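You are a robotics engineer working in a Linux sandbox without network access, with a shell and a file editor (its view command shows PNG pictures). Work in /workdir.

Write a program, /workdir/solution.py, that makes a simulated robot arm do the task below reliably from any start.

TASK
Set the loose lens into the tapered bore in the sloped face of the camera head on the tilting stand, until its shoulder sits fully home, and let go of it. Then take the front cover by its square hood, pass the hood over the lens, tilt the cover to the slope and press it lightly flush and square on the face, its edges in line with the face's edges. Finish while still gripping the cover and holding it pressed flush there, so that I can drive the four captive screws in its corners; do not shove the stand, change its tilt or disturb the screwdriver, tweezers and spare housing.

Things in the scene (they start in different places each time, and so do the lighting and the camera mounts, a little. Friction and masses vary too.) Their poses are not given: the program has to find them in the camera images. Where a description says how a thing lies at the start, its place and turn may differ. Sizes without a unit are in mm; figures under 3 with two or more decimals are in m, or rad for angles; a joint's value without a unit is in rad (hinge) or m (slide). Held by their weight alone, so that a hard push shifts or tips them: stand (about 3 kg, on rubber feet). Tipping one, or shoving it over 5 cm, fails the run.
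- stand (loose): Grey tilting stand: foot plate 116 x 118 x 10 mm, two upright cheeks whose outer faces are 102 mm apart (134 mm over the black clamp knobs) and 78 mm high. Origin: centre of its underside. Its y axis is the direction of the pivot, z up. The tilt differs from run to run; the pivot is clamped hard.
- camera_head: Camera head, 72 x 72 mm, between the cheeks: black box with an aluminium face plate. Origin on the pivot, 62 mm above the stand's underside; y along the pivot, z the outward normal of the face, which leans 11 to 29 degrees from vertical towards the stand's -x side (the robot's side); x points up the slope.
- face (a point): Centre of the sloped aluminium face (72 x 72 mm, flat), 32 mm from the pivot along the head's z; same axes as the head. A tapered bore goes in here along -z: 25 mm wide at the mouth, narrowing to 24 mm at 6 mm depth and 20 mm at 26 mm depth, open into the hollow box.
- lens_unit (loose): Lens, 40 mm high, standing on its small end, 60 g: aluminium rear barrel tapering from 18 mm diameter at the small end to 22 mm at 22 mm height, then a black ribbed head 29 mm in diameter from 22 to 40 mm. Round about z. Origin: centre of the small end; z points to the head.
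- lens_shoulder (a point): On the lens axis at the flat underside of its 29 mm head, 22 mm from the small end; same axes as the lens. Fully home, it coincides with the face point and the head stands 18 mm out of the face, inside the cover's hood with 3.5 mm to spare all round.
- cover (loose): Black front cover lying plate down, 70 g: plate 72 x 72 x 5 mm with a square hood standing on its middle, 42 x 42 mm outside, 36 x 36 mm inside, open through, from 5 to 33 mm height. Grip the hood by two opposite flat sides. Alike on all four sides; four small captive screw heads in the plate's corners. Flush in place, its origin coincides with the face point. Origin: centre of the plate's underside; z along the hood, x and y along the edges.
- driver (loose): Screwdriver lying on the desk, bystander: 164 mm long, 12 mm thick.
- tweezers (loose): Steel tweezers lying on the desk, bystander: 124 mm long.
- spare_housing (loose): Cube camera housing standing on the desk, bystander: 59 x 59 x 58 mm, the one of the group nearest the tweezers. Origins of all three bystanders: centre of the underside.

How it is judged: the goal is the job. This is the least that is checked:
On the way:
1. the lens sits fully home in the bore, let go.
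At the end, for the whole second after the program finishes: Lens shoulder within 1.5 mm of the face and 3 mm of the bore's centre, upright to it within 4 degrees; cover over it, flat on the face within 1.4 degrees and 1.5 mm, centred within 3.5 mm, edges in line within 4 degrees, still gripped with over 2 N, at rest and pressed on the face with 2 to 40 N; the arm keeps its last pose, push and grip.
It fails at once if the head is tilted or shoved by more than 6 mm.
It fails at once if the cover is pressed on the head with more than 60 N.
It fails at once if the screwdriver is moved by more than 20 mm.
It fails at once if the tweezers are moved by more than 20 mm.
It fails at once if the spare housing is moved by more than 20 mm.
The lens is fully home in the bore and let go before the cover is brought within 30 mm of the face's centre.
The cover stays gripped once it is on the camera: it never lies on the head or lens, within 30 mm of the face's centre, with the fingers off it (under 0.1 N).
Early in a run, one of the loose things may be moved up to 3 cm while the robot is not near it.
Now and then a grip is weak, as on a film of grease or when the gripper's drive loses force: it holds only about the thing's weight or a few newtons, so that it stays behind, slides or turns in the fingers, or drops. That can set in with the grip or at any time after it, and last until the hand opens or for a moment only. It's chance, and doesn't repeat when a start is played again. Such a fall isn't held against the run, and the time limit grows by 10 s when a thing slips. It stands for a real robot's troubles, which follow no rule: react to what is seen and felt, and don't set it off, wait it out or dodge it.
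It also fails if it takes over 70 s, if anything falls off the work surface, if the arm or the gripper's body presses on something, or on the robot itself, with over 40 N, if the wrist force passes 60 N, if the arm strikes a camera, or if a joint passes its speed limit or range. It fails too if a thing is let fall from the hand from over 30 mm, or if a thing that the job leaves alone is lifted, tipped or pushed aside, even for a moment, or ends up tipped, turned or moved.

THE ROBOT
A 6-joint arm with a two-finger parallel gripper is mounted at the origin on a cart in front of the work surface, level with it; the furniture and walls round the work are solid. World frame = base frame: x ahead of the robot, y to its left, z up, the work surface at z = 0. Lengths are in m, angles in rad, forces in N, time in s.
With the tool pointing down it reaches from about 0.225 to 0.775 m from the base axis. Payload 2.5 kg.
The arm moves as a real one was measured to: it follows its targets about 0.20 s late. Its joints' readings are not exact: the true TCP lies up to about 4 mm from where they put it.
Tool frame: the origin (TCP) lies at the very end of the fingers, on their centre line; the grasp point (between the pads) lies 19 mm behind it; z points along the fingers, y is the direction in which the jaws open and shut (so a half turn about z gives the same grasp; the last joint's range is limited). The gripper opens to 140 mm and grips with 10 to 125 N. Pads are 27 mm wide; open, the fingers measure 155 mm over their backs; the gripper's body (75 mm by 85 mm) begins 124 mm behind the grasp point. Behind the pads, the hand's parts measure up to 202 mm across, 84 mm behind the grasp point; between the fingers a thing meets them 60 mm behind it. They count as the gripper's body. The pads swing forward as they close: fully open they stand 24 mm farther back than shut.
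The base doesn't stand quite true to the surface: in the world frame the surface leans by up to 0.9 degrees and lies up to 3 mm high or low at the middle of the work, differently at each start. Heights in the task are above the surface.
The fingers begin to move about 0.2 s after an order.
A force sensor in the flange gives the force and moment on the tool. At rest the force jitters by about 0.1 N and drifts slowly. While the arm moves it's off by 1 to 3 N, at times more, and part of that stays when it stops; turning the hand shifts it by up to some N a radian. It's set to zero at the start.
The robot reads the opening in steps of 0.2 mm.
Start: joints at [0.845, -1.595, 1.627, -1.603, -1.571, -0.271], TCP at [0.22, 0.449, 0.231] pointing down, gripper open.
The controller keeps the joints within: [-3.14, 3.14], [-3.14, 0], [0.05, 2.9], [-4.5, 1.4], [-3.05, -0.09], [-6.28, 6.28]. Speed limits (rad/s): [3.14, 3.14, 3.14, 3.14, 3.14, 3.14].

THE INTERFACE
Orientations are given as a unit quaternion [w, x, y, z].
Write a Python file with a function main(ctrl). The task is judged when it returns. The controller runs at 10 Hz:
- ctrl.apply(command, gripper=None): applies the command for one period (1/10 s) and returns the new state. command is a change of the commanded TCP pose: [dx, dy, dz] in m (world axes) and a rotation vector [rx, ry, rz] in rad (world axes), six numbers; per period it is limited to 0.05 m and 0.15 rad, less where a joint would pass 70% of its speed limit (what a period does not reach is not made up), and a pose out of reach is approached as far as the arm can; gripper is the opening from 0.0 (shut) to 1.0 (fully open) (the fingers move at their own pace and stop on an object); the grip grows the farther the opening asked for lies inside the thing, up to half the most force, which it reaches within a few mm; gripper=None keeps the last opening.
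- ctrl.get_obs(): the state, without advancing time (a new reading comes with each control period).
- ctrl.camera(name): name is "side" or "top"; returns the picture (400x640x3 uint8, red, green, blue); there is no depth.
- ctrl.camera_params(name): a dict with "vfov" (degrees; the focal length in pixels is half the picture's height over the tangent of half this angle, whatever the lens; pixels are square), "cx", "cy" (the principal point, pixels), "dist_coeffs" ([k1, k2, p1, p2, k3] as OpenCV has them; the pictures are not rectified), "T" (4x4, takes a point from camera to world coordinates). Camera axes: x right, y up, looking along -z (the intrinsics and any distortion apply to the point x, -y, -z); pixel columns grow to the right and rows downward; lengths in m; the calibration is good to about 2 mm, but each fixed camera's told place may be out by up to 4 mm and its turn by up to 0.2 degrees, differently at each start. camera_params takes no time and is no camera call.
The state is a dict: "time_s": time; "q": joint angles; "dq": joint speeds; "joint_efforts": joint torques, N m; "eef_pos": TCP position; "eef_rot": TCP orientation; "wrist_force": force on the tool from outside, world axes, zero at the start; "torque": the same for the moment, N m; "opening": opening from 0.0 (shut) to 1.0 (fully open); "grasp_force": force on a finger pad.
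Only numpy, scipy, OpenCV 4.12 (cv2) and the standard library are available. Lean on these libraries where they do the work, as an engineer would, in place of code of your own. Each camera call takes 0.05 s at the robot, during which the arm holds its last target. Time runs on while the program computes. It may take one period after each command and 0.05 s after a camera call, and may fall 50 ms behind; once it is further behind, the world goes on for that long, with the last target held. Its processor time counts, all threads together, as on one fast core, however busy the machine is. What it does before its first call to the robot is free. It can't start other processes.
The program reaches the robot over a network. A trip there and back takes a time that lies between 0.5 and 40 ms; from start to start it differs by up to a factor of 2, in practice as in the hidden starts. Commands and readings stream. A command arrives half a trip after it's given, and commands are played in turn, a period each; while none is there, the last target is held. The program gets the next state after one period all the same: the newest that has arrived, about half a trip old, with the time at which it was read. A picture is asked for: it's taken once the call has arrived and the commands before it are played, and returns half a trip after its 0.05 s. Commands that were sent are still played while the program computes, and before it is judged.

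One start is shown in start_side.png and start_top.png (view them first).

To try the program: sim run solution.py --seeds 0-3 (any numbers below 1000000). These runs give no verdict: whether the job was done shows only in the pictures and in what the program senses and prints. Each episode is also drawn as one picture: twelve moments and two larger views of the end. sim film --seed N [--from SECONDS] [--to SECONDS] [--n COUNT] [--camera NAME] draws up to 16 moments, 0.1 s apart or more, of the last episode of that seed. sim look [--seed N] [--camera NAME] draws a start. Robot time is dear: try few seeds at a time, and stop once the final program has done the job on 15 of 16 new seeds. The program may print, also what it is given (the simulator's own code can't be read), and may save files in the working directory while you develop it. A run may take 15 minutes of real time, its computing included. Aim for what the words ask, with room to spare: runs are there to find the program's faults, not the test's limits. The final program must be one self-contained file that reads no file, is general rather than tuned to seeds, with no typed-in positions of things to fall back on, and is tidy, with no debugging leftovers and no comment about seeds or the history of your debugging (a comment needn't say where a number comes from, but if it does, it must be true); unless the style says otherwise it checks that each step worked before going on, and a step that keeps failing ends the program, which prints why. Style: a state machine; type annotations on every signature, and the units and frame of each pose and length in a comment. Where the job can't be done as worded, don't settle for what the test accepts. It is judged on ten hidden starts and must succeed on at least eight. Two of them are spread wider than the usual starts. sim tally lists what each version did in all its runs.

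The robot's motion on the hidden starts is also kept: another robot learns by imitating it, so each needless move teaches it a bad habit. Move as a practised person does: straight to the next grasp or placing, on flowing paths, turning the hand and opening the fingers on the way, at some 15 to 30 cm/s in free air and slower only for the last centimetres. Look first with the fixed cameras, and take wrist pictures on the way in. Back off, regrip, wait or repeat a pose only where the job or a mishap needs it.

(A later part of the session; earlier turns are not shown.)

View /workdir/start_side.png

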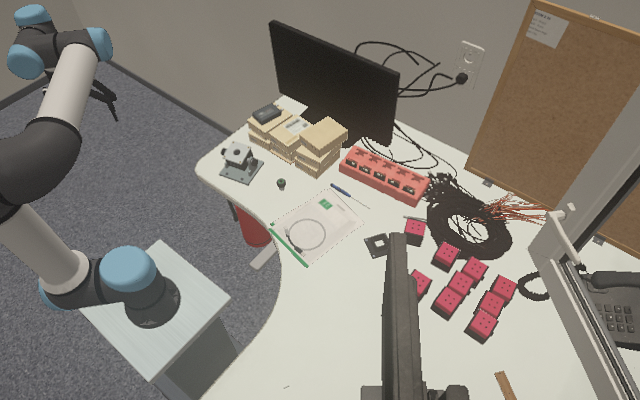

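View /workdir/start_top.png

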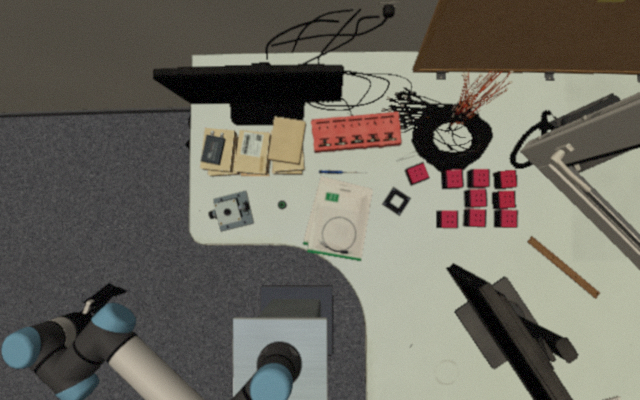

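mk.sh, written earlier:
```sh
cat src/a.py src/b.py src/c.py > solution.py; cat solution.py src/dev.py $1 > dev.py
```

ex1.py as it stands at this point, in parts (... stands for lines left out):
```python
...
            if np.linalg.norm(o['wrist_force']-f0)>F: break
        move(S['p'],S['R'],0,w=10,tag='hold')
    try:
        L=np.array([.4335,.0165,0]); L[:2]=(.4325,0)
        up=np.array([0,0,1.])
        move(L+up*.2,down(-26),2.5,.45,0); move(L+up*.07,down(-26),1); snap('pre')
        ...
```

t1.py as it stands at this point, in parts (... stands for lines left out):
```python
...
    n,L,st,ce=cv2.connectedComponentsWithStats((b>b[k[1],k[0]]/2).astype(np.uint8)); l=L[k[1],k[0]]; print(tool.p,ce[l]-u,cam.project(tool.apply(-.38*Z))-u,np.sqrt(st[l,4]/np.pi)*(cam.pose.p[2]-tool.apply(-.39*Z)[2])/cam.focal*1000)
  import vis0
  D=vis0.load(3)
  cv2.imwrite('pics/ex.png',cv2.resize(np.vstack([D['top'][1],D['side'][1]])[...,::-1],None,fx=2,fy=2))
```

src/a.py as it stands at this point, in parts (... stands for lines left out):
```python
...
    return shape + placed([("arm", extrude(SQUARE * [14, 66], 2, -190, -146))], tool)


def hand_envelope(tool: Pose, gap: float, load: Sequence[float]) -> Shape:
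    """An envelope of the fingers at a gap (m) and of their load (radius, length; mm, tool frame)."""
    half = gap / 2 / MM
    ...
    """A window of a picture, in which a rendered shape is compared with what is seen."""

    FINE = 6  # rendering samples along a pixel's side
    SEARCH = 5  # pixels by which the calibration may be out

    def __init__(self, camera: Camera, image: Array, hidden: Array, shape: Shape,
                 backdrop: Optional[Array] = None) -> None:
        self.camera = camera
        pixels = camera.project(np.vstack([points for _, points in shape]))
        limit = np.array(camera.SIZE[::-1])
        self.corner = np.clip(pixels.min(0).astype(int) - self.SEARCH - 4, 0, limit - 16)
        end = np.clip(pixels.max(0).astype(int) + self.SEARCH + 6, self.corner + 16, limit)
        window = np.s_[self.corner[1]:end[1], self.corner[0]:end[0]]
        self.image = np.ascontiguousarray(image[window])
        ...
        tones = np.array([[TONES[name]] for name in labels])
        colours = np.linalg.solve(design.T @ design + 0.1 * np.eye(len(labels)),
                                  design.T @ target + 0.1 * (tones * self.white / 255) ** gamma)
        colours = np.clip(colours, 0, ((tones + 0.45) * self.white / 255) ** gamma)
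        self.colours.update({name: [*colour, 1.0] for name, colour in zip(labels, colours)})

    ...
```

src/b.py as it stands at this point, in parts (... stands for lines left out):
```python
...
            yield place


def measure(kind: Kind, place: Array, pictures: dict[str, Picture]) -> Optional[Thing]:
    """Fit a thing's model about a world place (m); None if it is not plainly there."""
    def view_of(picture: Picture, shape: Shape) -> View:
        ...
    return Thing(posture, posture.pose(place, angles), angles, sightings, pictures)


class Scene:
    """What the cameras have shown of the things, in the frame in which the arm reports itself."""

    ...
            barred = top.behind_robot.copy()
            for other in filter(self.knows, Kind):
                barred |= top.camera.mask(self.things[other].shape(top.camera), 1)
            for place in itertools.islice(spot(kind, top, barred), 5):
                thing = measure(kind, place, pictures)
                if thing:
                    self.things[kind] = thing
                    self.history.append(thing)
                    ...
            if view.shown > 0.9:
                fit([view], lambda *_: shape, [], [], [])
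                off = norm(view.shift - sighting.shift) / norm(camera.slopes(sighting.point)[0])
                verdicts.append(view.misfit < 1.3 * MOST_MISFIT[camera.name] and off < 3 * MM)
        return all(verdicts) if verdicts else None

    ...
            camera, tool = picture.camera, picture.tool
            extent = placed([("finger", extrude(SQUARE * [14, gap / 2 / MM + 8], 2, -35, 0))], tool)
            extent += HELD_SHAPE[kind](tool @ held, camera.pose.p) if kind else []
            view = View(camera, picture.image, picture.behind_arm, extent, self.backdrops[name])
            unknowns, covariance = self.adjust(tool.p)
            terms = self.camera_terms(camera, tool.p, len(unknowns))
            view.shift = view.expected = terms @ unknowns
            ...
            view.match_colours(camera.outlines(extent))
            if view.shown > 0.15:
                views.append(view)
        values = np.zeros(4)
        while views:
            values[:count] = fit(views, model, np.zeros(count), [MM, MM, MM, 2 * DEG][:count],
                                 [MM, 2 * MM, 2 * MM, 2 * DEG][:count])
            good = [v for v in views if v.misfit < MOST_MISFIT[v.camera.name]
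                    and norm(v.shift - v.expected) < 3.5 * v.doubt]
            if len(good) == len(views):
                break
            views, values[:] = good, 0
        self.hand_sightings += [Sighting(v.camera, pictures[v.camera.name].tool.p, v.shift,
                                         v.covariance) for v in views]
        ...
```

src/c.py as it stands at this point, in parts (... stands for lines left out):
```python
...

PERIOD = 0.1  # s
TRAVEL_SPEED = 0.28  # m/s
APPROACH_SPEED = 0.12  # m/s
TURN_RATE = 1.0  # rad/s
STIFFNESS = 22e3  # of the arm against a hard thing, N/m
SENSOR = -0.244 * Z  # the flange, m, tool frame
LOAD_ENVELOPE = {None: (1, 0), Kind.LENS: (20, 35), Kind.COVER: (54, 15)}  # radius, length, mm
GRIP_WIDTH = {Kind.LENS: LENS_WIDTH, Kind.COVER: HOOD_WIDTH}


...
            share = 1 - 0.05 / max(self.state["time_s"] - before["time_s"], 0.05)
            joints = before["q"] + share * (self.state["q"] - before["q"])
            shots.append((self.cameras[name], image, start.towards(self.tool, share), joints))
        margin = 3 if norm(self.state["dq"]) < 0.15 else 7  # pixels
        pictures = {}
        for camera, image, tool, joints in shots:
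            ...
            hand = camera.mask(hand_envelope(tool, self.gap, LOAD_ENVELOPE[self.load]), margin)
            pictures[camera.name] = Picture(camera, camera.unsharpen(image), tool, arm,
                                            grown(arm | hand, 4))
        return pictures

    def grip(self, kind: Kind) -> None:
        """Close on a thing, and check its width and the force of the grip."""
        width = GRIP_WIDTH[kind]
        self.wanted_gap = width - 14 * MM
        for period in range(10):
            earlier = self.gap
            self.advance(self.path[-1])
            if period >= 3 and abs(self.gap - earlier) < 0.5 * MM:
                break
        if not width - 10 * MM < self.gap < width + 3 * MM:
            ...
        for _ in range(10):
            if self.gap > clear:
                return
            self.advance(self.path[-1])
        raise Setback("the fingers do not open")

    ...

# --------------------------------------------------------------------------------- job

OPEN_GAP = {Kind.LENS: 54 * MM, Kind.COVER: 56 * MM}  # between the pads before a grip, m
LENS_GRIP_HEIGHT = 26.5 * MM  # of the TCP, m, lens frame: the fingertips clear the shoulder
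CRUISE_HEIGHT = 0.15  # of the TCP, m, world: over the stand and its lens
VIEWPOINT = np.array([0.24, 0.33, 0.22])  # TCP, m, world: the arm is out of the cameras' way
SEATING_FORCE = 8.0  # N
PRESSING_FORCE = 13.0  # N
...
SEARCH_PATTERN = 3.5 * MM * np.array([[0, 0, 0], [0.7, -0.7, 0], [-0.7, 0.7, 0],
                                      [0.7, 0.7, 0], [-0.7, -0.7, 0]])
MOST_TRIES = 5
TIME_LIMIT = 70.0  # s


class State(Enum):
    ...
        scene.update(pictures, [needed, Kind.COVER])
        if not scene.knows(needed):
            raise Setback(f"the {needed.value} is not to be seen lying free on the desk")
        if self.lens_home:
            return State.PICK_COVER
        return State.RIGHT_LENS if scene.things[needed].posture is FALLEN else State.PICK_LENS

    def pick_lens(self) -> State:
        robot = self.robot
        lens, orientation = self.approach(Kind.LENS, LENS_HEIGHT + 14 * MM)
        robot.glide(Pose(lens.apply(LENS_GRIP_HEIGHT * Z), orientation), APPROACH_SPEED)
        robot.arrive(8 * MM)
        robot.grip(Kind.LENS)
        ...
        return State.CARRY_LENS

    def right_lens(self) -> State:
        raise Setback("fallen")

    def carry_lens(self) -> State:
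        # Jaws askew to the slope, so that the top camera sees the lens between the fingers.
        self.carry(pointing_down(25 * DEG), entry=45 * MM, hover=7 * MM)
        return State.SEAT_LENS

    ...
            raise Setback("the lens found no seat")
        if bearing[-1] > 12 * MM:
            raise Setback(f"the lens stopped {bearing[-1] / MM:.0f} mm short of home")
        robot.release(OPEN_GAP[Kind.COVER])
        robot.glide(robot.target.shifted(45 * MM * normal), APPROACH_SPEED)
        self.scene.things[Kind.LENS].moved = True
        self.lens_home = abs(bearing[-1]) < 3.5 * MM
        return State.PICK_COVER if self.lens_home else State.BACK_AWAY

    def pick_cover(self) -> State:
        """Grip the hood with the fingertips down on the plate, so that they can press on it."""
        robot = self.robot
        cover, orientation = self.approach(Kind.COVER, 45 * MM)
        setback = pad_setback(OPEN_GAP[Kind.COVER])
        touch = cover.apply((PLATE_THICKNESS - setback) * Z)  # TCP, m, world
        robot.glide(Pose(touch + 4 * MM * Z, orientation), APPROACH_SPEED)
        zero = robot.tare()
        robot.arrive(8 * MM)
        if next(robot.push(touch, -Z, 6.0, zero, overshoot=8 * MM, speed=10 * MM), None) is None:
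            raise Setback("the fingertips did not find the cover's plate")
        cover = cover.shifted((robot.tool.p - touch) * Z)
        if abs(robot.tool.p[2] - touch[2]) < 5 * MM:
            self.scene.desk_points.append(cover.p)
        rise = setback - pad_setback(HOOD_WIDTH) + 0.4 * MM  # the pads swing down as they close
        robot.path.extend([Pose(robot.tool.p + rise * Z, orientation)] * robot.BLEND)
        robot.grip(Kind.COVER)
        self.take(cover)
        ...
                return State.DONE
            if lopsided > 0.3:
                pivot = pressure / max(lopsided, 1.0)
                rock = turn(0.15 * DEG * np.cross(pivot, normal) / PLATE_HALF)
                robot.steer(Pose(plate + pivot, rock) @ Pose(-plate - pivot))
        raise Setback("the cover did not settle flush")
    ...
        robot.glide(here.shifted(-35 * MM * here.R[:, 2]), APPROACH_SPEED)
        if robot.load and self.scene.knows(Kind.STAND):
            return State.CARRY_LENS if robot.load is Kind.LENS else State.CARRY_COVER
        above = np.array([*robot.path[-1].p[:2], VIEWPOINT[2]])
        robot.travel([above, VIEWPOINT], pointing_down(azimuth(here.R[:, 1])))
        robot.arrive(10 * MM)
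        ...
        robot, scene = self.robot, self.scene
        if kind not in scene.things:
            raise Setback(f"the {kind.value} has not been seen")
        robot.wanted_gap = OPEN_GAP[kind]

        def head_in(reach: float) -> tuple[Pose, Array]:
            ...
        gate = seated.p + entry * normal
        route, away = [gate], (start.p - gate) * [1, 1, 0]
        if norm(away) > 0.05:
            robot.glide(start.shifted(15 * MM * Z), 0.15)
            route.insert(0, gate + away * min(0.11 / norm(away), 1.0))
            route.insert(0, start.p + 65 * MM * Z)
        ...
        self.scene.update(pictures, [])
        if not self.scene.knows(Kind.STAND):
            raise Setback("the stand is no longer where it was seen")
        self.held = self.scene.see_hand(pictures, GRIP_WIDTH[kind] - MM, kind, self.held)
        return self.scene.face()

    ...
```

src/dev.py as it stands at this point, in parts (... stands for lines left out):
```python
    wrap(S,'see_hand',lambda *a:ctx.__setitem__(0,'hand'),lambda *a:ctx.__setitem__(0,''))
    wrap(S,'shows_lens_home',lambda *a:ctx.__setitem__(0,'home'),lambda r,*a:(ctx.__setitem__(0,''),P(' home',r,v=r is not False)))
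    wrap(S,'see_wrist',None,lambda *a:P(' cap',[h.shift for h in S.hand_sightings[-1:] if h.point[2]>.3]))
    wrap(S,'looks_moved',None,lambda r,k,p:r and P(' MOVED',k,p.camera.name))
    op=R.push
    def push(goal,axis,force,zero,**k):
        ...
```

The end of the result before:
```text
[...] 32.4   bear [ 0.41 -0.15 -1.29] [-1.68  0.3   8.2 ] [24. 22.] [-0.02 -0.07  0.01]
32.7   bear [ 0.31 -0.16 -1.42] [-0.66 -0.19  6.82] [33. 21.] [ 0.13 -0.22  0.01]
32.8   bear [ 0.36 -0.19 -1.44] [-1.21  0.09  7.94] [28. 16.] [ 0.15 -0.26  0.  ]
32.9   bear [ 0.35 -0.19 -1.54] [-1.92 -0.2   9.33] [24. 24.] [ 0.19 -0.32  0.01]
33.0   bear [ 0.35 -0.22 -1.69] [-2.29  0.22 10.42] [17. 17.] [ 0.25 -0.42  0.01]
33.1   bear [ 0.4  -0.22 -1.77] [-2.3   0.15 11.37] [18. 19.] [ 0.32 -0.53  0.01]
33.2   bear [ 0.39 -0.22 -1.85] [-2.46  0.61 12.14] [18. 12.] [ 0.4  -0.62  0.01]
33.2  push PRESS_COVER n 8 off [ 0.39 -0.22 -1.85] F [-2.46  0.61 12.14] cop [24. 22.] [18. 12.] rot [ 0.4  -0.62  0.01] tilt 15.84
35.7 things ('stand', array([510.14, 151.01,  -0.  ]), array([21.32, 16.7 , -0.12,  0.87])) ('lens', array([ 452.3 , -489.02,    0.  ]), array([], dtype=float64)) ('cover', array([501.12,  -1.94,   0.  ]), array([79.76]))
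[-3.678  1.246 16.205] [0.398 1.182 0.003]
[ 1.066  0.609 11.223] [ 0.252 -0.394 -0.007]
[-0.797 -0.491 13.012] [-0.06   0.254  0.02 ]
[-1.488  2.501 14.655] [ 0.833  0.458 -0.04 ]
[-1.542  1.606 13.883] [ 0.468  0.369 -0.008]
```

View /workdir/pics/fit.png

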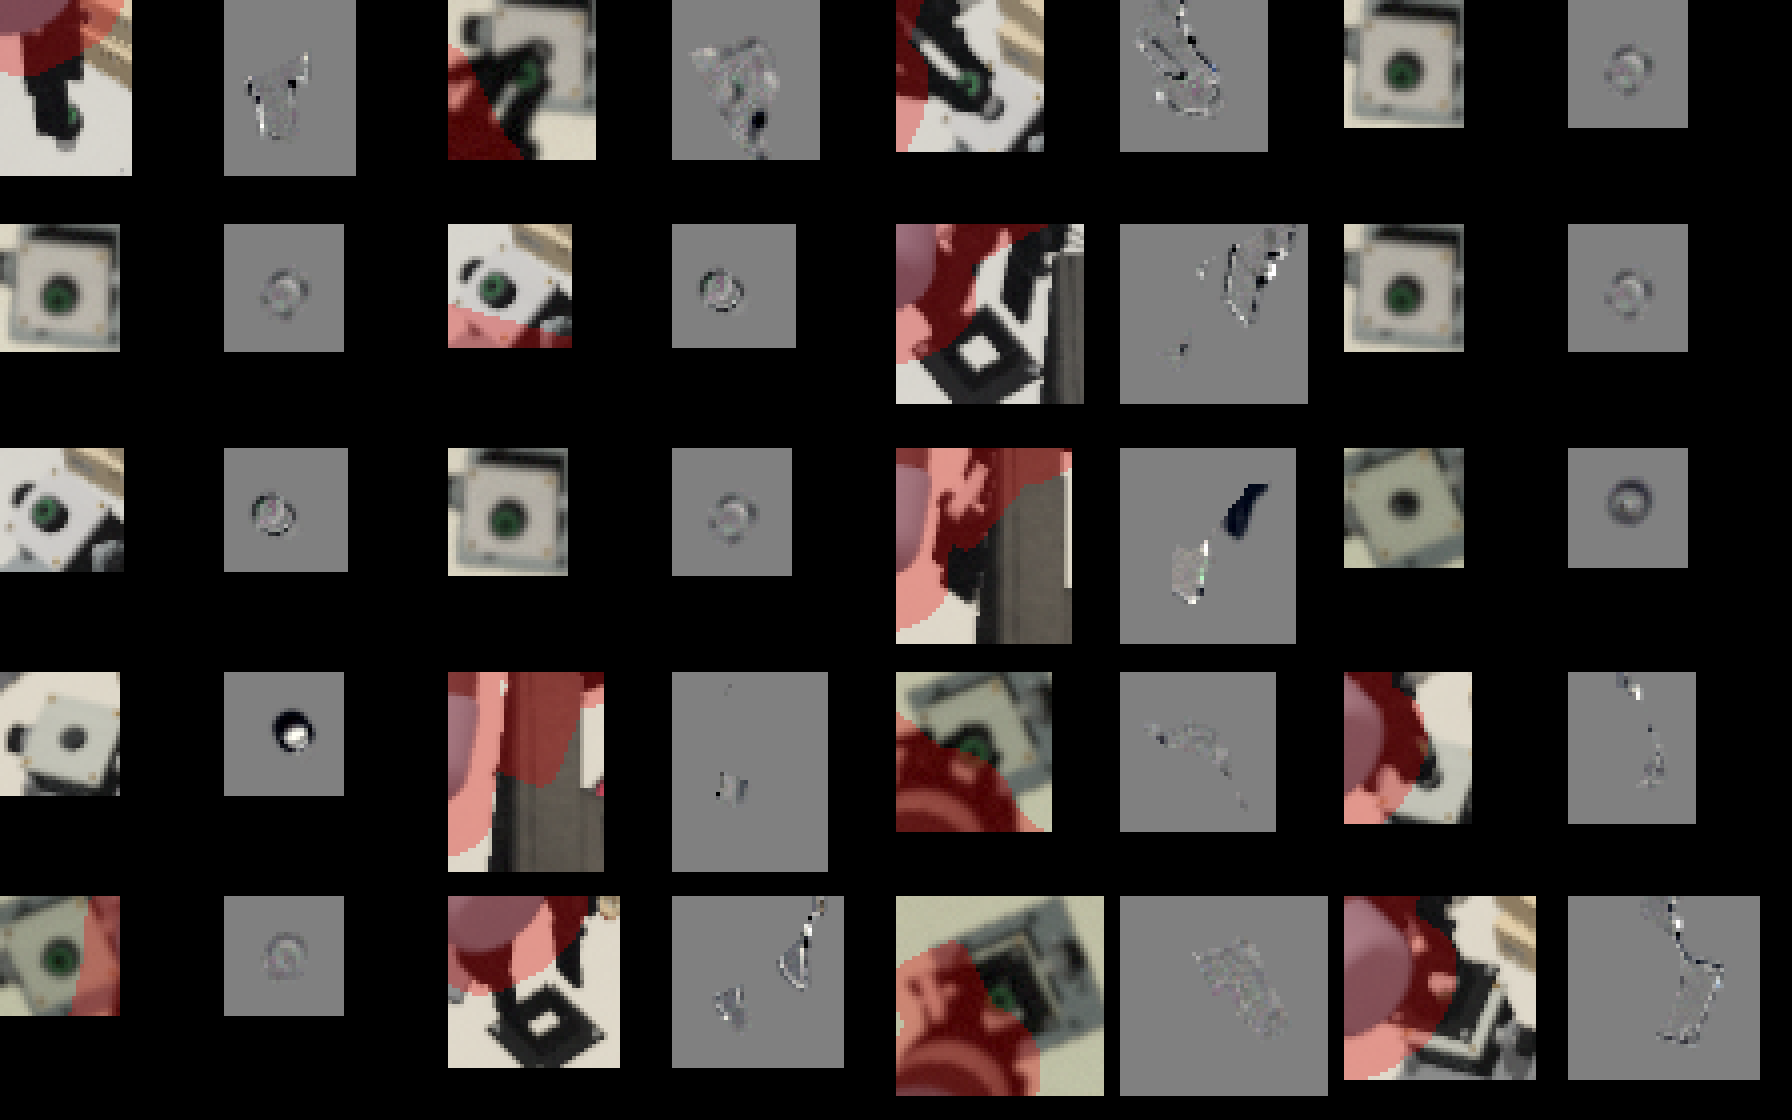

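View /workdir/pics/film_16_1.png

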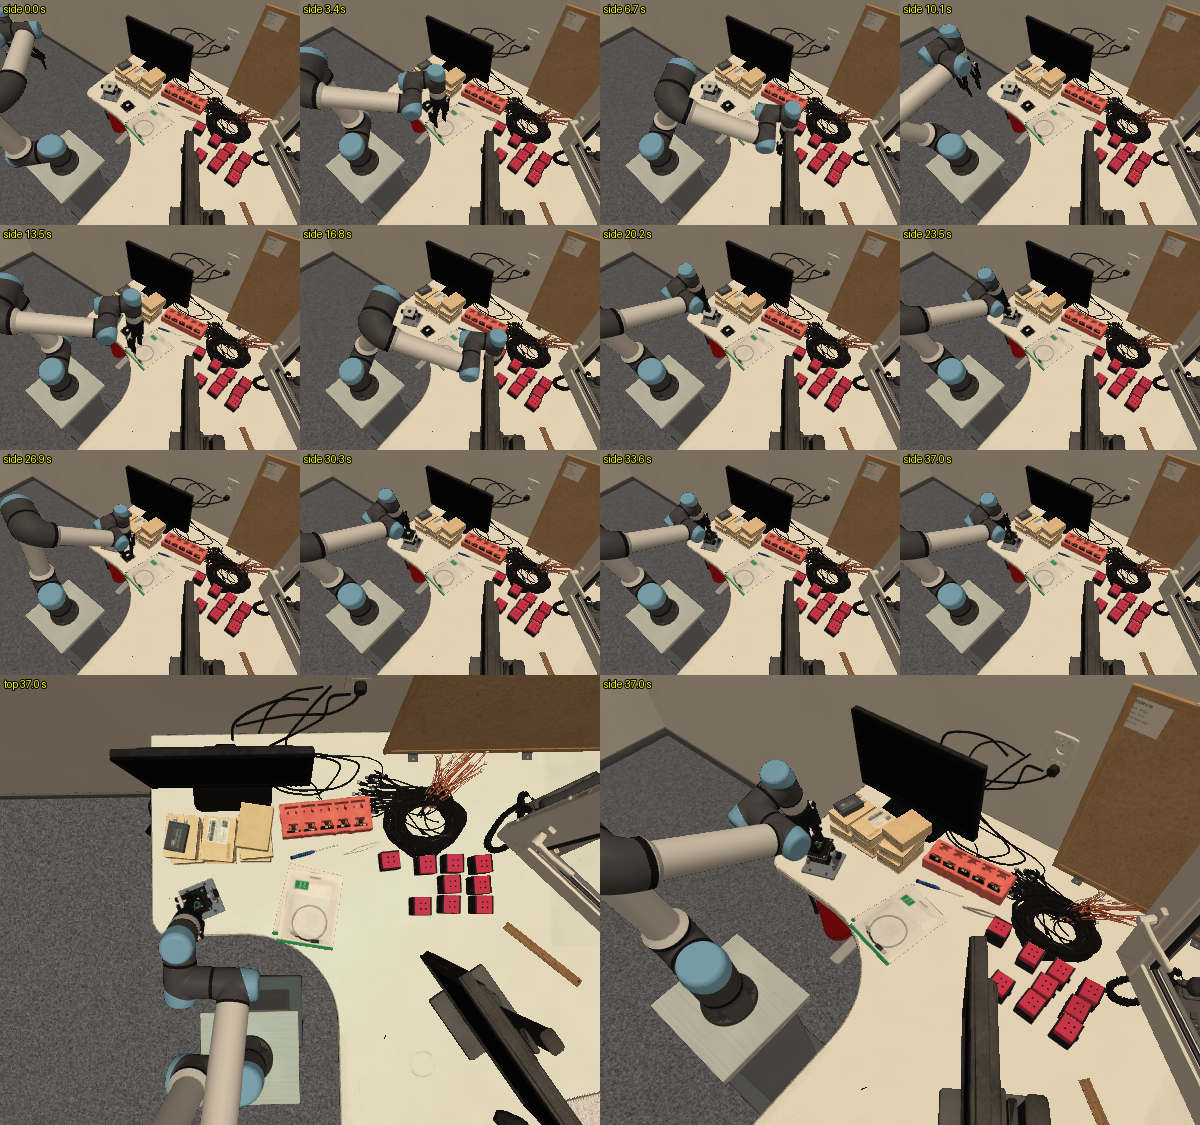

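```bash
cd /workdir; python3 - <<'E'
s=open('ex1.py').read()
a=s.index("        L=np.array"); b=s.index("    finally")
s=s[:a]+'''        up=np.array([0,0,1.]); R=Rot.from_euler('XY',[8,-10],degrees=True)*down(0)
        move([.45,-.06,.17],R,2.2,0.,0); move([.53,-.06,.012],R,1); press(-up,2,40); p=S['p'].copy()
        for d in ((0,0,1),(1,0,1),(-1,0,1),(0,1,1),(0,-1,1),(2,0,2),(-2,0,2),(0,2,2),(0,-2,2),(0,0,-20)): move(p+np.array(d)*[.0004,.0004,-.00015],R,.1,w=6,tag='wig')
'''+s[b:].replace('ex1','ex3')
open('ex3.py','w').write(s)
E
sim run ex3.py --seeds 3; python3 - <<'E'
import pickle,numpy as np,cv2
np.set_printoptions(suppress=True,precision=3)
L=pickle.load(open('data/ex3.pkl','rb'))['log']; W=np.array([np.r_[l['wrist_force'],l['torque']] for l in L if l['tag']=='wigw']).reshape(-1,6,6)[:,3:].mean(1); W=(W-W[-1])[:-1]; R=L[-1]['cR']
F=W[:,:3]@R;T=W[:,3:]@R;print(np.c_[F,T]);print(np.linalg.lstsq(F,T,rcond=None)[0].T)
d=pickle.load(open('data/r17118.pkl','rb')); fr=[f for f in d['frames'] if f[0]=='top'][:4]; print([f[1]['time_s'] for f in fr])
cv2.imwrite('pics/ex.png',cv2.resize(np.hstack([f[2][150:290,300:460,::-1] for f in fr]),None,fx=3,fy=3))
E
```

View /workdir/pics/ex.png

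```text
seed 3: ran (15.11 s)
  peaks (forces smoothed over 0.04 s; joint_speed as a share of its limit): {'wrist_N': 33.85, 'joint_speed': 0.46}
seed 3 drawn, picture: /workdir/pics/film_17_3.png
1 run
[[  4.443  -5.629 -20.063   2.114   1.326   0.101]
 [  5.07   -8.648 -23.983   3.236   1.503   0.138]
 [  3.729  -2.852 -16.404   1.165   1.041   0.068]
 [  2.525  -5.665 -19.456   2.062   0.654   0.078]
 [  6.131  -5.819 -20.44    2.157   1.858   0.11 ]
 [  6.588 -13.298 -30.71    4.754   1.878   0.193]
 [  3.552  -1.396 -15.455   0.527   1.055   0.042]
 [  1.296  -6.388 -21.425   2.341   0.162   0.081]
 [  8.594  -7.044 -23.114   2.541   2.702   0.133]]
[[-0.003 -0.344 -0.008]
 [ 0.348  0.     0.013]
 [ 0.007 -0.01  -0.   ]]
[0.0583, 3.775, 4.9417, 10.95]
```

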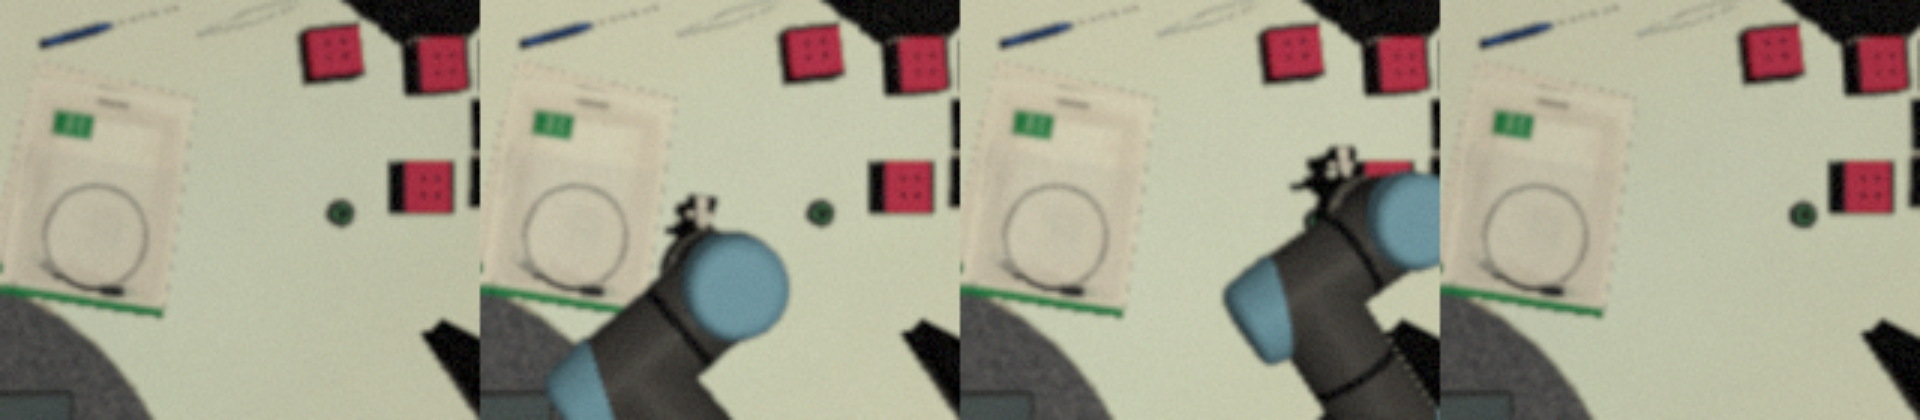

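```bash
cd /workdir; cat > ed.py <<'E'
class F:
    def __init__(s,n): s.n='src/'+n; s.t=open(s.n).read()
    def r(s,a,b): assert s.t.count(a)==1,(s.t.count(a),a); s.t=s.t.replace(a,b); return s
    def between(s,a,b,new): i=s.t.index(a); j=s.t.index(b,i); s.t=s.t[:i]+new+s.t[j:]; return s
    def w(s): open(s.n,'w').write(s.t)
E
python3 - <<'E'
from ed import F
a=F('a.py')
a.r("np.clip(colours, 0, (","np.clip(colours, -0.1, (")
a.between("def hand_envelope","# ------",'')
a.r('''backdrop: Optional[Array] = None) -> None:
        self.camera = camera''','''backdrop: Optional[Array] = None, search: int = 5) -> None:
        self.camera = camera
        self.search = search  # pixels by which the shape may be out''')
a.r("    SEARCH = 5  # pixels by which the calibration may be out\n","")
a.t=a.t.replace("self.SEARCH","self.search")
a.w()
b=F('b.py')
b.between("def measure(","class Scene",'''def measure(kind: Kind, place: Array, pictures: dict[str, Picture], lead: str) -> Optional[Thing]:
    """Fit a thing's model about a world place (m); None unless the lead camera plainly shows it."""
    def view_of(picture: Picture, shape: Shape) -> View:
        return View(picture.camera, picture.image, picture.behind_robot, shape)

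    def model_of(posture: Posture) -> Model:
        return lambda angles, eye: posture.shape(posture.pose(place, angles), angles, eye)

    def plain(view: View) -> bool:
        """Whether the fit is good, and no dark furniture stands before a small thing."""
        if view.misfit > MOST_MISFIT[view.camera.name] or view.shown < 0.75:
            return False
        if kind is Kind.STAND or view.camera.name == "top":
            return True
        behind = grey(view.behind)
        return bool(np.mean(behind[view.compared] < 0.4 * behind.max()) < 0.03)

    options = [(posture, guess, model_of(posture)(np.array(guess), pictures[lead].camera.pose.p))
               for posture in POSTURES[kind] for guess in posture.guesses]
    views = [view_of(pictures[lead], options[0][2])]
    posture, angles, shape = min(options, key=lambda option: views[0].align(option[2]))
    views[0].align(shape)
    model, steps = model_of(posture), np.full(len(angles), (5 if posture is FALLEN else 1) * DEG)
    rough = fit(views, lambda free, eye: model(np.array([*free, *angles[2:]]), eye),
                angles[:2], 1.5 * steps[:2], posture.spreads[:2], rounds=4)
    if not plain(views[0]):
        return None
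    angles = np.array([*rough, *angles[2:]])
    for name in pictures.keys() - {lead}:
        shape = model(angles, pictures[name].camera.pose.p)
        second = view_of(pictures[name], shape)
        second.align(shape)
        fit([second], lambda *_: shape, [], [], [], rounds=2)
        if plain(second):
            views.append(second)
    angles = fit(views, model, angles, steps, posture.spreads, rounds=4)
    sightings = [Sighting(v.camera, place, v.shift, v.covariance) for v in views]
    return Thing(posture, posture.pose(place, angles), angles, sightings, pictures)


def track(thing: Thing, picture: Picture) -> Array:
    """The world place (m), within some centimetres of its last, to which a thing's mark has gone."""
    camera, mark = picture.camera, thing.sightings[0].point
    view = View(camera, picture.image, picture.behind_robot, thing.shape(camera), search=14)
    view.align(thing.shape(camera))
    return camera.point_at(camera.project(mark) + view.shift, mark[2])


''')
b.r('''            for place in itertools.islice(spot(kind, top, barred), 5):
                thing = measure(kind, place, pictures)
''','''            leads = [(place, "top") for place in itertools.islice(spot(kind, top, barred), 4)]
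            if kind in self.things:
                leads = [(track(self.things[kind], p), name) for name, p in pictures.items()] + leads
            for place, lead in leads:
                thing = measure(kind, place, pictures, lead)
''')
b.r("and off < 3 * MM","and off < 4.5 * MM")
b.r('''            view = View(camera, picture.image, picture.behind_arm, extent, self.backdrops[name])
''','''            hidden = picture.behind_arm
            if not kind:  # Whatever is not bare desk may stand in front of the fingers.
                backdrop = grey(self.backdrops[name])
                hidden = hidden | grown(backdrop < 0.7 * np.percentile(backdrop[::4, ::4], 90), 1)
            view = View(camera, picture.image, hidden, extent, self.backdrops[name])
''')
b.between("        values = np.zeros(4)\n","            good = [",'''        values = np.zeros(4)
        steps = [MM, MM, MM, 2 * DEG][:count]
        while views:
            if kind:
                values = fit(views, model, np.zeros(4), steps, [MM, 4 * MM, 6 * MM, 10 * DEG], 8)
            if abs(values[2]) < 5 * MM and abs(values[3]) < 7 * DEG:  # no sign of a slip
                values[:count] = fit(views, model, np.zeros(count), steps,
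                                     [MM, 1.5 * MM, 0.6 * MM, 0.2 * DEG][:count], 4)
''')
b.r("v.misfit < MOST_MISFIT[v.camera.name]\n","v.misfit < MOST_MISFIT[v.camera.name] and v.shown > 0.12\n")
b.w()
c=F('c.py')
c.r("SENSOR = -0.244 * Z  # the flange, m, tool frame","SENSOR = -0.344 * Z  # the point about which the sensor gives its moment, m, tool frame")
c.between("LOAD_ENVELOPE =","GRIP_WIDTH",'''LOAD_ENVELOPE = {None: [], Kind.LENS: [("load", extrude(22 * CIRCLE, 2, -15, 35))],  # mm, tool frame
                 Kind.COVER: [("load", extrude(40 * SQUARE, 2, -15, 20))]}
''')
c.between("        margin = 3 if","        return pictures",'''        margin = 3 if norm(self.state["dq"]) < 0.25 else 7  # pixels
        pictures = {}
        for camera, image, tool, joints in shots:
            arm = camera.mask(arm_shape(joints, tool), margin)
            hand = hand_shape(tool, self.gap, placed(LOAD_ENVELOPE[self.load], tool), camera.pose.p)
            pictures[camera.name] = Picture(camera, camera.unsharpen(image), tool, arm,
                                            grown(arm, 1) | camera.mask(hand, margin + 2))
''')
c.r('''            self.advance(self.path[-1])
            if period >= 3''','''            self.nudge(self.path[-1])
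            if period >= 3''')
c.r("Kind.COVER: 56 * MM}","Kind.COVER: 54 * MM}")
c.t=c.t.replace("OPEN_GAP = {Kind.LENS: 54 * MM, Kind.COVER: 54 * MM}","OPEN_GAP = 54 * MM").replace("OPEN_GAP[Kind.COVER]","OPEN_GAP").replace("OPEN_GAP[kind]","OPEN_GAP")
c.r("TIME_LIMIT = 70.0  # s\n","")
c.between("VIEWPOINT =","SEATING",'''LOOK_HEIGHT = 0.095  # of the TCP over the desk, m: the cameras see under the fingers
''')
c.r("self.approach(Kind.LENS, LENS_HEIGHT + 14 * MM)\n",'''self.approach(Kind.LENS)
        if self.scene.things[Kind.LENS].posture is FALLEN:
            return State.RIGHT_LENS
''')
c.r("self.approach(Kind.COVER, 45 * MM)","self.approach(Kind.COVER)")
c.r('''        if self.lens_home:
            return State.PICK_COVER
        return State.RIGHT_LENS if scene.things[needed].posture is FALLEN else State.PICK_LENS
''','''        return State.PICK_COVER if self.lens_home else State.PICK_LENS
''')
c.r("robot.glide(Pose(lens.apply(LENS_GRIP_HEIGHT * Z), orientation), APPROACH_SPEED)","self.descend(Pose(lens.apply(LENS_GRIP_HEIGHT * Z), orientation))")
c.r("robot.glide(Pose(touch + 4 * MM * Z, orientation), APPROACH_SPEED)\n        zero = robot.tare()\n        robot.arrive(8 * MM)","zero = robot.tare()\n        self.descend(Pose(touch + 4.5 * MM * Z, orientation))\n        robot.arrive(8 * MM)")
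c.r("robot.path.extend([Pose(robot.tool.p + rise * Z, orientation)] * robot.BLEND)","robot.nudge(Pose(np.array([*touch[:2], robot.tool.p[2] + rise]), orientation))")
c.r("APPROACH_SPEED = 0.12","APPROACH_SPEED = 0.15")
c.between('        raise Setback("fallen")','    def carry_lens','''        """Stand a fallen lens up: gripped at 45 degrees, a half turn of the hand does it."""
        robot, scene = self.robot, self.scene
        lens = scene.locate(Kind.LENS)
        head = lens.apply(LENS_HEAD_MIDDLE * Z)  # m, world
        self.descend(Pose(head - 7 * MM * Z, self.jaw_orientation(Kind.LENS, lens)))
        robot.arrive(5 * MM)
        robot.grip(Kind.LENS)

        # Lay it on free desk with its head towards the base, where the wrist has room to lean.
        places = np.array([turn(a * DEG * Z) @ (0.57 * X) for a in range(-36, -5, 2)])  # m, world
        place = places[np.argmax(scene.room(Kind.LENS, places))]
        swing = (azimuth(-place) - azimuth(lens.R[:, 2]) + np.pi) % (2 * np.pi) - np.pi
        head = place + (scene.desk_height(place) + LENS_WIDTH / 2) * Z
        laid = Pose(head - 7 * MM * Z, turn(swing * Z) @ robot.target.R)
        lift = 0.08 * Z
        robot.glide(robot.target.shifted(lift), APPROACH_SPEED)
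        robot.travel(self.route_to(laid.p + lift), laid.R)
        self.set_down(laid, LENS_WIDTH + 8 * MM)

        head = robot.target.p + 7 * MM * Z
        leaning = turn(45 * DEG * np.cross(place, Z) / norm(place)) @ laid.R
        aslant = Pose(head + 2 * MM * leaning[:, 2], leaning)
        robot.glide(Pose(head, laid.R), APPROACH_SPEED)
        robot.glide(aslant, APPROACH_SPEED)
        robot.arrive(2 * MM)
        robot.grip(Kind.LENS)
        robot.glide(aslant.shifted(lift / 2), APPROACH_SPEED)
        quarter = Pose(np.zeros(3), turn(np.copysign(90 * DEG, -robot.state["q"][5]) * Z))
        for _ in range(2):
            robot.glide(robot.path[-1] @ quarter, APPROACH_SPEED)
        self.set_down(Pose(aslant.p + (LENS_HEAD_MIDDLE - LENS_WIDTH / 2) * Z, robot.path[-1].R),
                      OPEN_GAP)
        return State.BACK_AWAY

''')
c.r("self.carry(pointing_down(25 * DEG), entry","self.carry(self.nearest_way(pointing_down(25 * DEG)), entry")
c.r("        self.scene.things[Kind.LENS].moved = True\n","")
c.between("        above = np.array([*robot.path","    def take(",'''        for kind in self.scene.things.keys() - {Kind.STAND}:
            self.scene.things[kind].moved = True
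        # Draw in towards the base; swing further aside each time that this was not enough.
        bearing = np.clip(azimuth(here.p), -25 * DEG, 60 * DEG)
        if self.setbacks[State.SURVEY]:
            bearing = 60 * DEG if bearing < 45 * DEG else 0.0
        viewpoint = turn(bearing * Z) @ [0.29, 0, 0.2]  # TCP, m, world
        above = np.maximum(robot.path[-1].p, [-np.inf, -np.inf, CRUISE_HEIGHT])
        robot.travel([above, viewpoint], pointing_down(azimuth(here.R[:, 1])))
        robot.arrive(5 * MM)
        return State.SURVEY

    def nearest_way(self, orientation: Array) -> Array:
        """A hand orientation or its half turn, whichever is nearer the present one."""
        same = orientation[:, 1] @ self.robot.path[-1].R[:, 1] > 0
        return orientation if same else orientation @ turn(np.pi * Z)

    def jaw_orientation(self, kind: Kind, thing: Pose) -> Array:
        """A world orientation for gripping that leaves the fingers room and needs little turning."""
        if kind is Kind.COVER:
            options = azimuth(thing.R[:, 0]) % (90 * DEG) - np.array([0, 90]) * DEG
        elif self.scene.things[kind].posture is FALLEN:
            options = np.array([azimuth(thing.R[:, 1])])
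        else:
            options = np.arange(-90, 61, 15) * DEG
        backs = np.array([[-58, 100], [-36, 40], [36, 40], [58, 100]]) * MM  # sideways, height
        points = [thing.p + backs @ [turn(option * Z) @ X, Z] for option in options]
        room = np.minimum(self.scene.room(kind, np.array(points)), 18 * MM) @ [0.5, 1, 1, 0.5]
        return self.nearest_way(pointing_down(options[np.argmax(room - 12 * MM * np.abs(options))]))

    def route_to(self, goal: Array) -> list[Array]:
        """World points (m) that take the TCP to a goal, staying high until past the stand."""
        start = self.robot.path[-1].p
        along, stand = (goal - start)[:2], (self.scene.locate(Kind.STAND).p - start)[:2]
        length = max(norm(along), MM)
        ahead = stand @ along / length
        if norm(stand - np.clip(ahead / length, 0, 1) * along) > 0.12 or length < 0.04:
            return [goal]
        past = start + np.clip((ahead + 0.11) / length, 0, 1) * (goal - start)
        return [np.array([*past[:2], max(past[2], CRUISE_HEIGHT)]), goal]

    def approach(self, kind: Kind) -> tuple[Pose, Array]:
        """Bring the open hand over a thing, looking again on the way in.

        Returns the thing's world pose and the hand's world orientation for the grip.
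        """
        robot, scene = self.robot, self.scene
        if kind not in scene.things:
            raise Setback(f"the {kind.value} has not been seen")
        robot.wanted_gap = OPEN_GAP
        thing = scene.locate(kind)
        orientation = self.jaw_orientation(kind, thing)
        far = norm((robot.tool.p - thing.p)[:2]) > 0.3
        for short in (0.12, 0.0) if far else (0.0,):  # how far (m) short of the thing to look
            over = thing.p + LOOK_HEIGHT * Z
            robot.travel(self.route_to(over), orientation,
                         until=lambda: norm((robot.path[-1].p - over)[:2]) < short)
            if not short:
                robot.arrive(7 * MM)
            pictures, seen = robot.look(["top"] if short else ["top", "side"]), scene.things[kind]
            scene.update(pictures, [kind])
            if scene.things[kind] is not seen:
                thing = scene.locate(kind)
                orientation = self.jaw_orientation(kind, thing)
        if not scene.knows(kind):
            raise Setback(f"the {kind.value} is no longer where it was seen")
        if self.lens_home and scene.shows_lens_home(pictures) is False:
            raise Setback("the lens is not home")
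        scene.see_wrist(pictures["top"])
        scene.see_hand({"side": pictures["side"]}, robot.gap)
        return scene.locate(kind), orientation

    def descend(self, goal: Pose) -> None:
        """Go down to a world TCP pose, making up any large offset while still high."""
        here = self.robot.path[-1]
        if norm((goal.p - here.p)[:2]) > 4 * MM or norm(turn_between(here.R, goal.R)) > 2 * DEG:
            self.robot.glide(Pose(np.array([*goal.p[:2], here.p[2] - 25 * MM]), goal.R),
                             APPROACH_SPEED)
        self.robot.glide(goal, APPROACH_SPEED)

    def set_down(self, goal: Pose, gap: float) -> None:
        """Lower the load until it touches the desk near a world TCP pose, and open to a gap (m)."""
        robot = self.robot
        robot.glide(goal.shifted(8 * MM * Z), APPROACH_SPEED)
        robot.arrive(2 * MM)
        if next(robot.push(goal.p, -Z, 5.0, robot.tare(), 8 * MM, 10 * MM), None) is None:
            raise Setback("the load did not touch the desk")
        robot.nudge(Pose(robot.tool.p, goal.R))
        robot.release(gap)

''')
c.r("            robot.glide(start.shifted(15 * MM * Z), 0.15)","            robot.glide(start.shifted(14 * MM * Z), APPROACH_SPEED)")
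c.r("GRIP_WIDTH[kind] - MM, kind","self.robot.gap, kind")
c.r("rock = turn(0.15 * DEG","rock = turn(0.2 * DEG")
c.w()
d=F('dev.py'); d.r("r and P(' MOVED',k,p.camera.name)","r and P(' MOVED',k,p.camera.name,v=k is R.load or (k is Kind.LENS and job.lens_home))"); d.w()
E
sh mk.sh; sim run dev.py --seeds 0-3
```

```text
seed 0: ran (23.91 s, 1.21 s of it while the program computed)
  peaks (forces smoothed over 0.04 s; joint_speed as a share of its limit): {'wrist_N': 17.88, 'joint_speed': 0.27}
  printed:
    3.7  cap [array([-0.26, -0.9 ])]
    3.7  fit hand [1.49] side sh[-1.16  1.26] ex[-1.18  0.29] d0.84 sd[0.03 0.04] mis0.074 shown0.30
    7.3  fit hand [ 0.52 -1.74 -2.57 33.93] top sh[-0.24 -0.55] ex[ 0.26 -0.39] d0.62 sd[0.04 0.04] mis0.078 shown0.59 side sh[-0.94  1.26] ex[-1.15  1.05] d0.46 sd[0.03 0.02] mis0.079 shown0.71
    7.3  fit hand [ 0.49 -0.26 -0.84  0.71] top sh[-0.21 -0.59] ex[ 0.26 -0.39] d0.62 sd[0.04 0.05] mis0.079 shown0.59 side sh[-0.93  1.27] ex[-1.15  1.05] d0.46 sd[0.03 0.02] mis0.079 shown0.71
    10.2  push SEAT_LENS n 3 off [-0.02  0.1  -0.24] F [-2.54 -0.6   6.77] cop [19. -0.] [21. 10.] rot [ 0.01 -0.01  0.01] tilt 24.38
    13.5  fit home [] top sh[0.2  1.22] ex[-0.02  0.56] d5.00 sd[0.05 0.05] mis0.064 shown1.00
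    13.5  cap [array([-0.39, -1.23])]
    13.5  fit hand [0.24] side sh[-1.96  1.34] ex[-1.29  0.99] d0.59 sd[0.01 0.03] mis0.088 shown0.37
    15.2  push PICK_COVER n 1 off [ 0.12 -0.08  1.67] F [1.6  1.26 6.71] cop [28. -5.] rot [-0.02 -0.02  0.01] tilt 24.38
    18.8  fit hand [ 0.86 -1.69 -0.01 25.46] top sh[-0.2  -0.88] ex[-0.15 -0.64] d0.21 sd[0.04 0.04] mis0.059 shown0.55 side sh[-0.95  1.37] ex[-1.01  1.24] d0.20 sd[0.03 0.03] mis0.095 shown0.75
    18.8  fit hand [ 0.53 -1.85 -0.54  8.91] top sh[-0.19 -0.93] ex[-0.15 -0.64] d0.21 sd[0.04 0.04] mis0.058 shown0.55 side sh[-0.88  1.39] ex[-1.01  1.24] d0.20 sd[0.03 0.03] mis0.093 shown0.75
    22.6  push PRESS_COVER n 15 off [0.51 0.13 1.7 ] F [-1.54  0.07 13.51] cop [27. 28.] [19.  1.] rot [ 0.49 -0.79  0.01] tilt 24.38
    The lens is home and the cover is held pressed flush.
    rec 25268
seed 1: ran (33.23 s, 1.44 s of it while the program computed)
  peaks (forces smoothed over 0.04 s; joint_speed as a share of its limit): {'wrist_N': 19.13, 'joint_speed': 0.31}
  printed:
    4.7  MOVED Kind.LENS top
    4.7 s, PICK_LENS: the lens is no longer where it was seen
    7.3  fit home [] top sh[ 0.41 -1.62] ex[-0.31 -0.24] d5.00 sd[0.22 0.22] mis0.158 shown1.00
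    7.3  home False
    9.8  cap [array([-1.61,  0.39])]
    14.8  fit hand [ 0.22 -2.72 -4.74 17.73] top sh[-1.18  1.33] ex[-1.31  0.41] d1.17 sd[0.04 0.05] mis0.059 shown0.20 side sh[1.05 0.9 ] ex[1.41 0.22] d1.05 sd[0.08 0.15] mis0.066 shown0.12
    14.8  fit hand [ 0.2  -1.66 -0.41  0.31] top sh[-1.18  1.33] ex[-1.31  0.41] d1.17 sd[0.05 0.06] mis0.058 shown0.20 side sh[1.03 0.64] ex[1.41 0.22] d1.05 sd[0.07 0.12] mis0.072 shown0.13
    17.9  push SEAT_LENS n 3 off [ 0.36 -0.13 -0.81] F [-1.4   0.77  8.75] cop [ 9. -3.] [  6. -15.] rot [-0.03 -0.06  0.01] tilt 15.49
    20.1  cap [array([-1.56,  1.18])]
    20.1  fit hand [0.54] side sh[0.95 1.03] ex[1.01 0.64] d0.37 sd[0.03 0.06] mis0.082 shown0.28
    21.7  push PICK_COVER n 1 off [ 0.12 -0.06  1.54] F [ 1.19  1.14 10.17] cop [-16.  15.] rot [-0.02 -0.02  0.  ] tilt 15.49
    24.2  fit hand [ 0.32 -0.56  3.99 15.03] top sh[-1.09  1.59] ex[-1.2   1.26] d0.22 sd[0.07 0.04] mis0.049 shown0.33 side sh[0.77 0.67] ex[1.01 0.85] d0.23 sd[0.04 0.07] mis0.071 shown0.32
    24.2  fit hand [ 1.28 -1.27  1.2   2.45] top sh[-1.21  1.49] ex[-1.2   1.26] d0.22 sd[0.06 0.04] mis0.047 shown0.33 side sh[0.78 1.01] ex[1.01 0.85] d0.23 sd[0.04 0.05] mis0.076 shown0.32
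    31.9  push PRESS_COVER n 53 off [ 0.3  -0.15 -0.17] F [-0.02  0.17 14.17] cop [31. 38.] [10. -3.] rot [ 0.32 -1.21  0.03] tilt 15.49
    The lens is home and the cover is held pressed flush.
    rec 17118
seed 2: stopped at 14.79 s: the force at the wrist passed 60 N (14.79 s, 0.76 s of it while the program computed)
  peaks (forces smoothed over 0.04 s; joint_speed as a share of its limit): {'wrist_N': 60.95, 'joint_speed': 0.26}
  printed:
    4.1  MOVED Kind.COVER top
    4.1  cap [array([-0.65, -1.55])]
    4.1  fit hand [-0.04] side sh[-1.43 -1.1 ] ex[-0.77 -1.52] d0.88 sd[0.05 0.06] mis0.060 shown0.11
    8.6  fit hand [-0.1  -0.98  0.82 28.59] top sh[-0.28 -0.63] ex[-0.14 -0.98] d1.02 sd[0.04 0.05] mis0.070 shown0.59 side sh[-0.98 -0.96] ex[-0.78 -1.49] d0.94 sd[0.04 0.03] mis0.050 shown0.45
    8.6  fit hand [-0.05 -0.87  0.73  1.1 ] top sh[-0.29 -0.63] ex[-0.14 -0.98] d1.02 sd[0.04 0.05] mis0.069 shown0.59 side sh[-0.97 -0.95] ex[-0.78 -1.49] d0.94 sd[0.03 0.03] mis0.049 shown0.45
    11.4  push SEAT_LENS n 3 off [ 0.28  0.09 -0.11] F [-4.13 -1.02 13.06] cop [11. -2.] [12.  4.] rot [ 0.01 -0.05  0.01] tilt 21.22
    13.5  fit home [] top sh[0.32 0.43] ex[ 0.08 -0.3 ] d5.00 sd[0.06 0.06] mis0.066 shown1.00
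    13.5  cap [array([-0.58, -0.99])]
    13.5  fit hand [1.9] side sh[-0.91 -1.03] ex[-0.98 -1.1 ] d0.43 sd[0.07 0.09] mis0.086 shown0.18
seed 3: ran (26.13 s, 1.07 s of it while the program computed)
  peaks (forces smoothed over 0.04 s; joint_speed as a share of its limit): {'wrist_N': 18.08, 'joint_speed': 0.42}
  printed:
    3.1  cap [array([1.36, 0.43])]
    3.1  fit hand [0.1] side sh[0.73 0.94] ex[0.53 0.73] d0.86 sd[0.04 0.06] mis0.068 shown0.10
    7.0  fit hand [ -0.18   2.52   1.4  -34.27] top sh[1.1  0.59] ex[0.86 0.29] d0.84 sd[0.04 0.05] mis0.067 shown0.26 side sh[0.78 1.16] ex[0.58 0.72] d0.85 sd[0.04 0.06] mis0.049 shown0.27
    7.0  fit hand [-0.3   2.32  0.37 -0.52] top sh[1.1  0.58] ex[0.86 0.29] d0.84 sd[0.05 0.05] mis0.067 shown0.26 side sh[0.81 1.22] ex[0.58 0.72] d0.85 sd[0.04 0.05] mis0.052 shown0.27
    9.7  push SEAT_LENS n 3 off [ 0.15 -0.1   1.03] F [-0.79  0.07  4.79] cop [-8.  7.] [-21. -13.] rot [-0.02 -0.02 -0.  ] tilt 14.11
    13.0  fit home [] top sh[ 0.18 -0.11] ex[-0.37 -0.06] d5.00 sd[0.05 0.05] mis0.052 shown1.00
    13.0  fit home [] side sh[ 0.19 -0.11] ex[ 0.07 -0.11] d5.00 sd[0.05 0.04] mis0.084 shown1.00
    13.0  cap [array([ 1.04, -0.45])]
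    13.0  fit hand [0.23] side sh[0.21 0.82] ex[0.6 1.1] d0.70 sd[0.01 0.02] mis0.148 shown0.95
    15.0  push PICK_COVER n 1 off [ 0.12 -0.1  -0.91] F [0.09 1.3  5.94] cop [ 70. -10.] rot [-0.02 -0.01  0.01] tilt 14.11
    18.6  fit hand [  0.44  -0.51   1.52 -10.49] top sh[1.57 0.49] ex[1.14 0.53] d0.21 sd[0.05 0.09] mis0.042 shown0.26 side sh[0.81 1.14] ex[0.74 1.18] d0.21 sd[0.06 0.06] mis0.038 shown0.43
    18.6  fit hand [-0.62 -0.11  0.35 -3.3 ] top sh[1.57 0.32] ex[1.14 0.53] d0.21 sd[0.05 0.08] mis0.042 shown0.26 side sh[0.94 1.23] ex[0.74 1.18] d0.21 sd[0.05 0.05] mis0.039 shown0.43
    24.8  push PRESS_COVER n 39 off [ 0.59 -0.16  0.36] F [-0.1   0.41 14.89] cop [-36.  40.] [  3. -19.] rot [1.1  0.51 0.02] tilt 14.11
    The lens is home and the cover is held pressed flush.
    rec 33787
seed 0 drawn, picture: /workdir/pics/film_21_0.png
seed 1 drawn, picture: /workdir/pics/film_21_1.png
seed 2 drawn, picture: /workdir/pics/film_21_2.png
seed 3 drawn, picture: /workdir/pics/film_21_3.png
4 run
```

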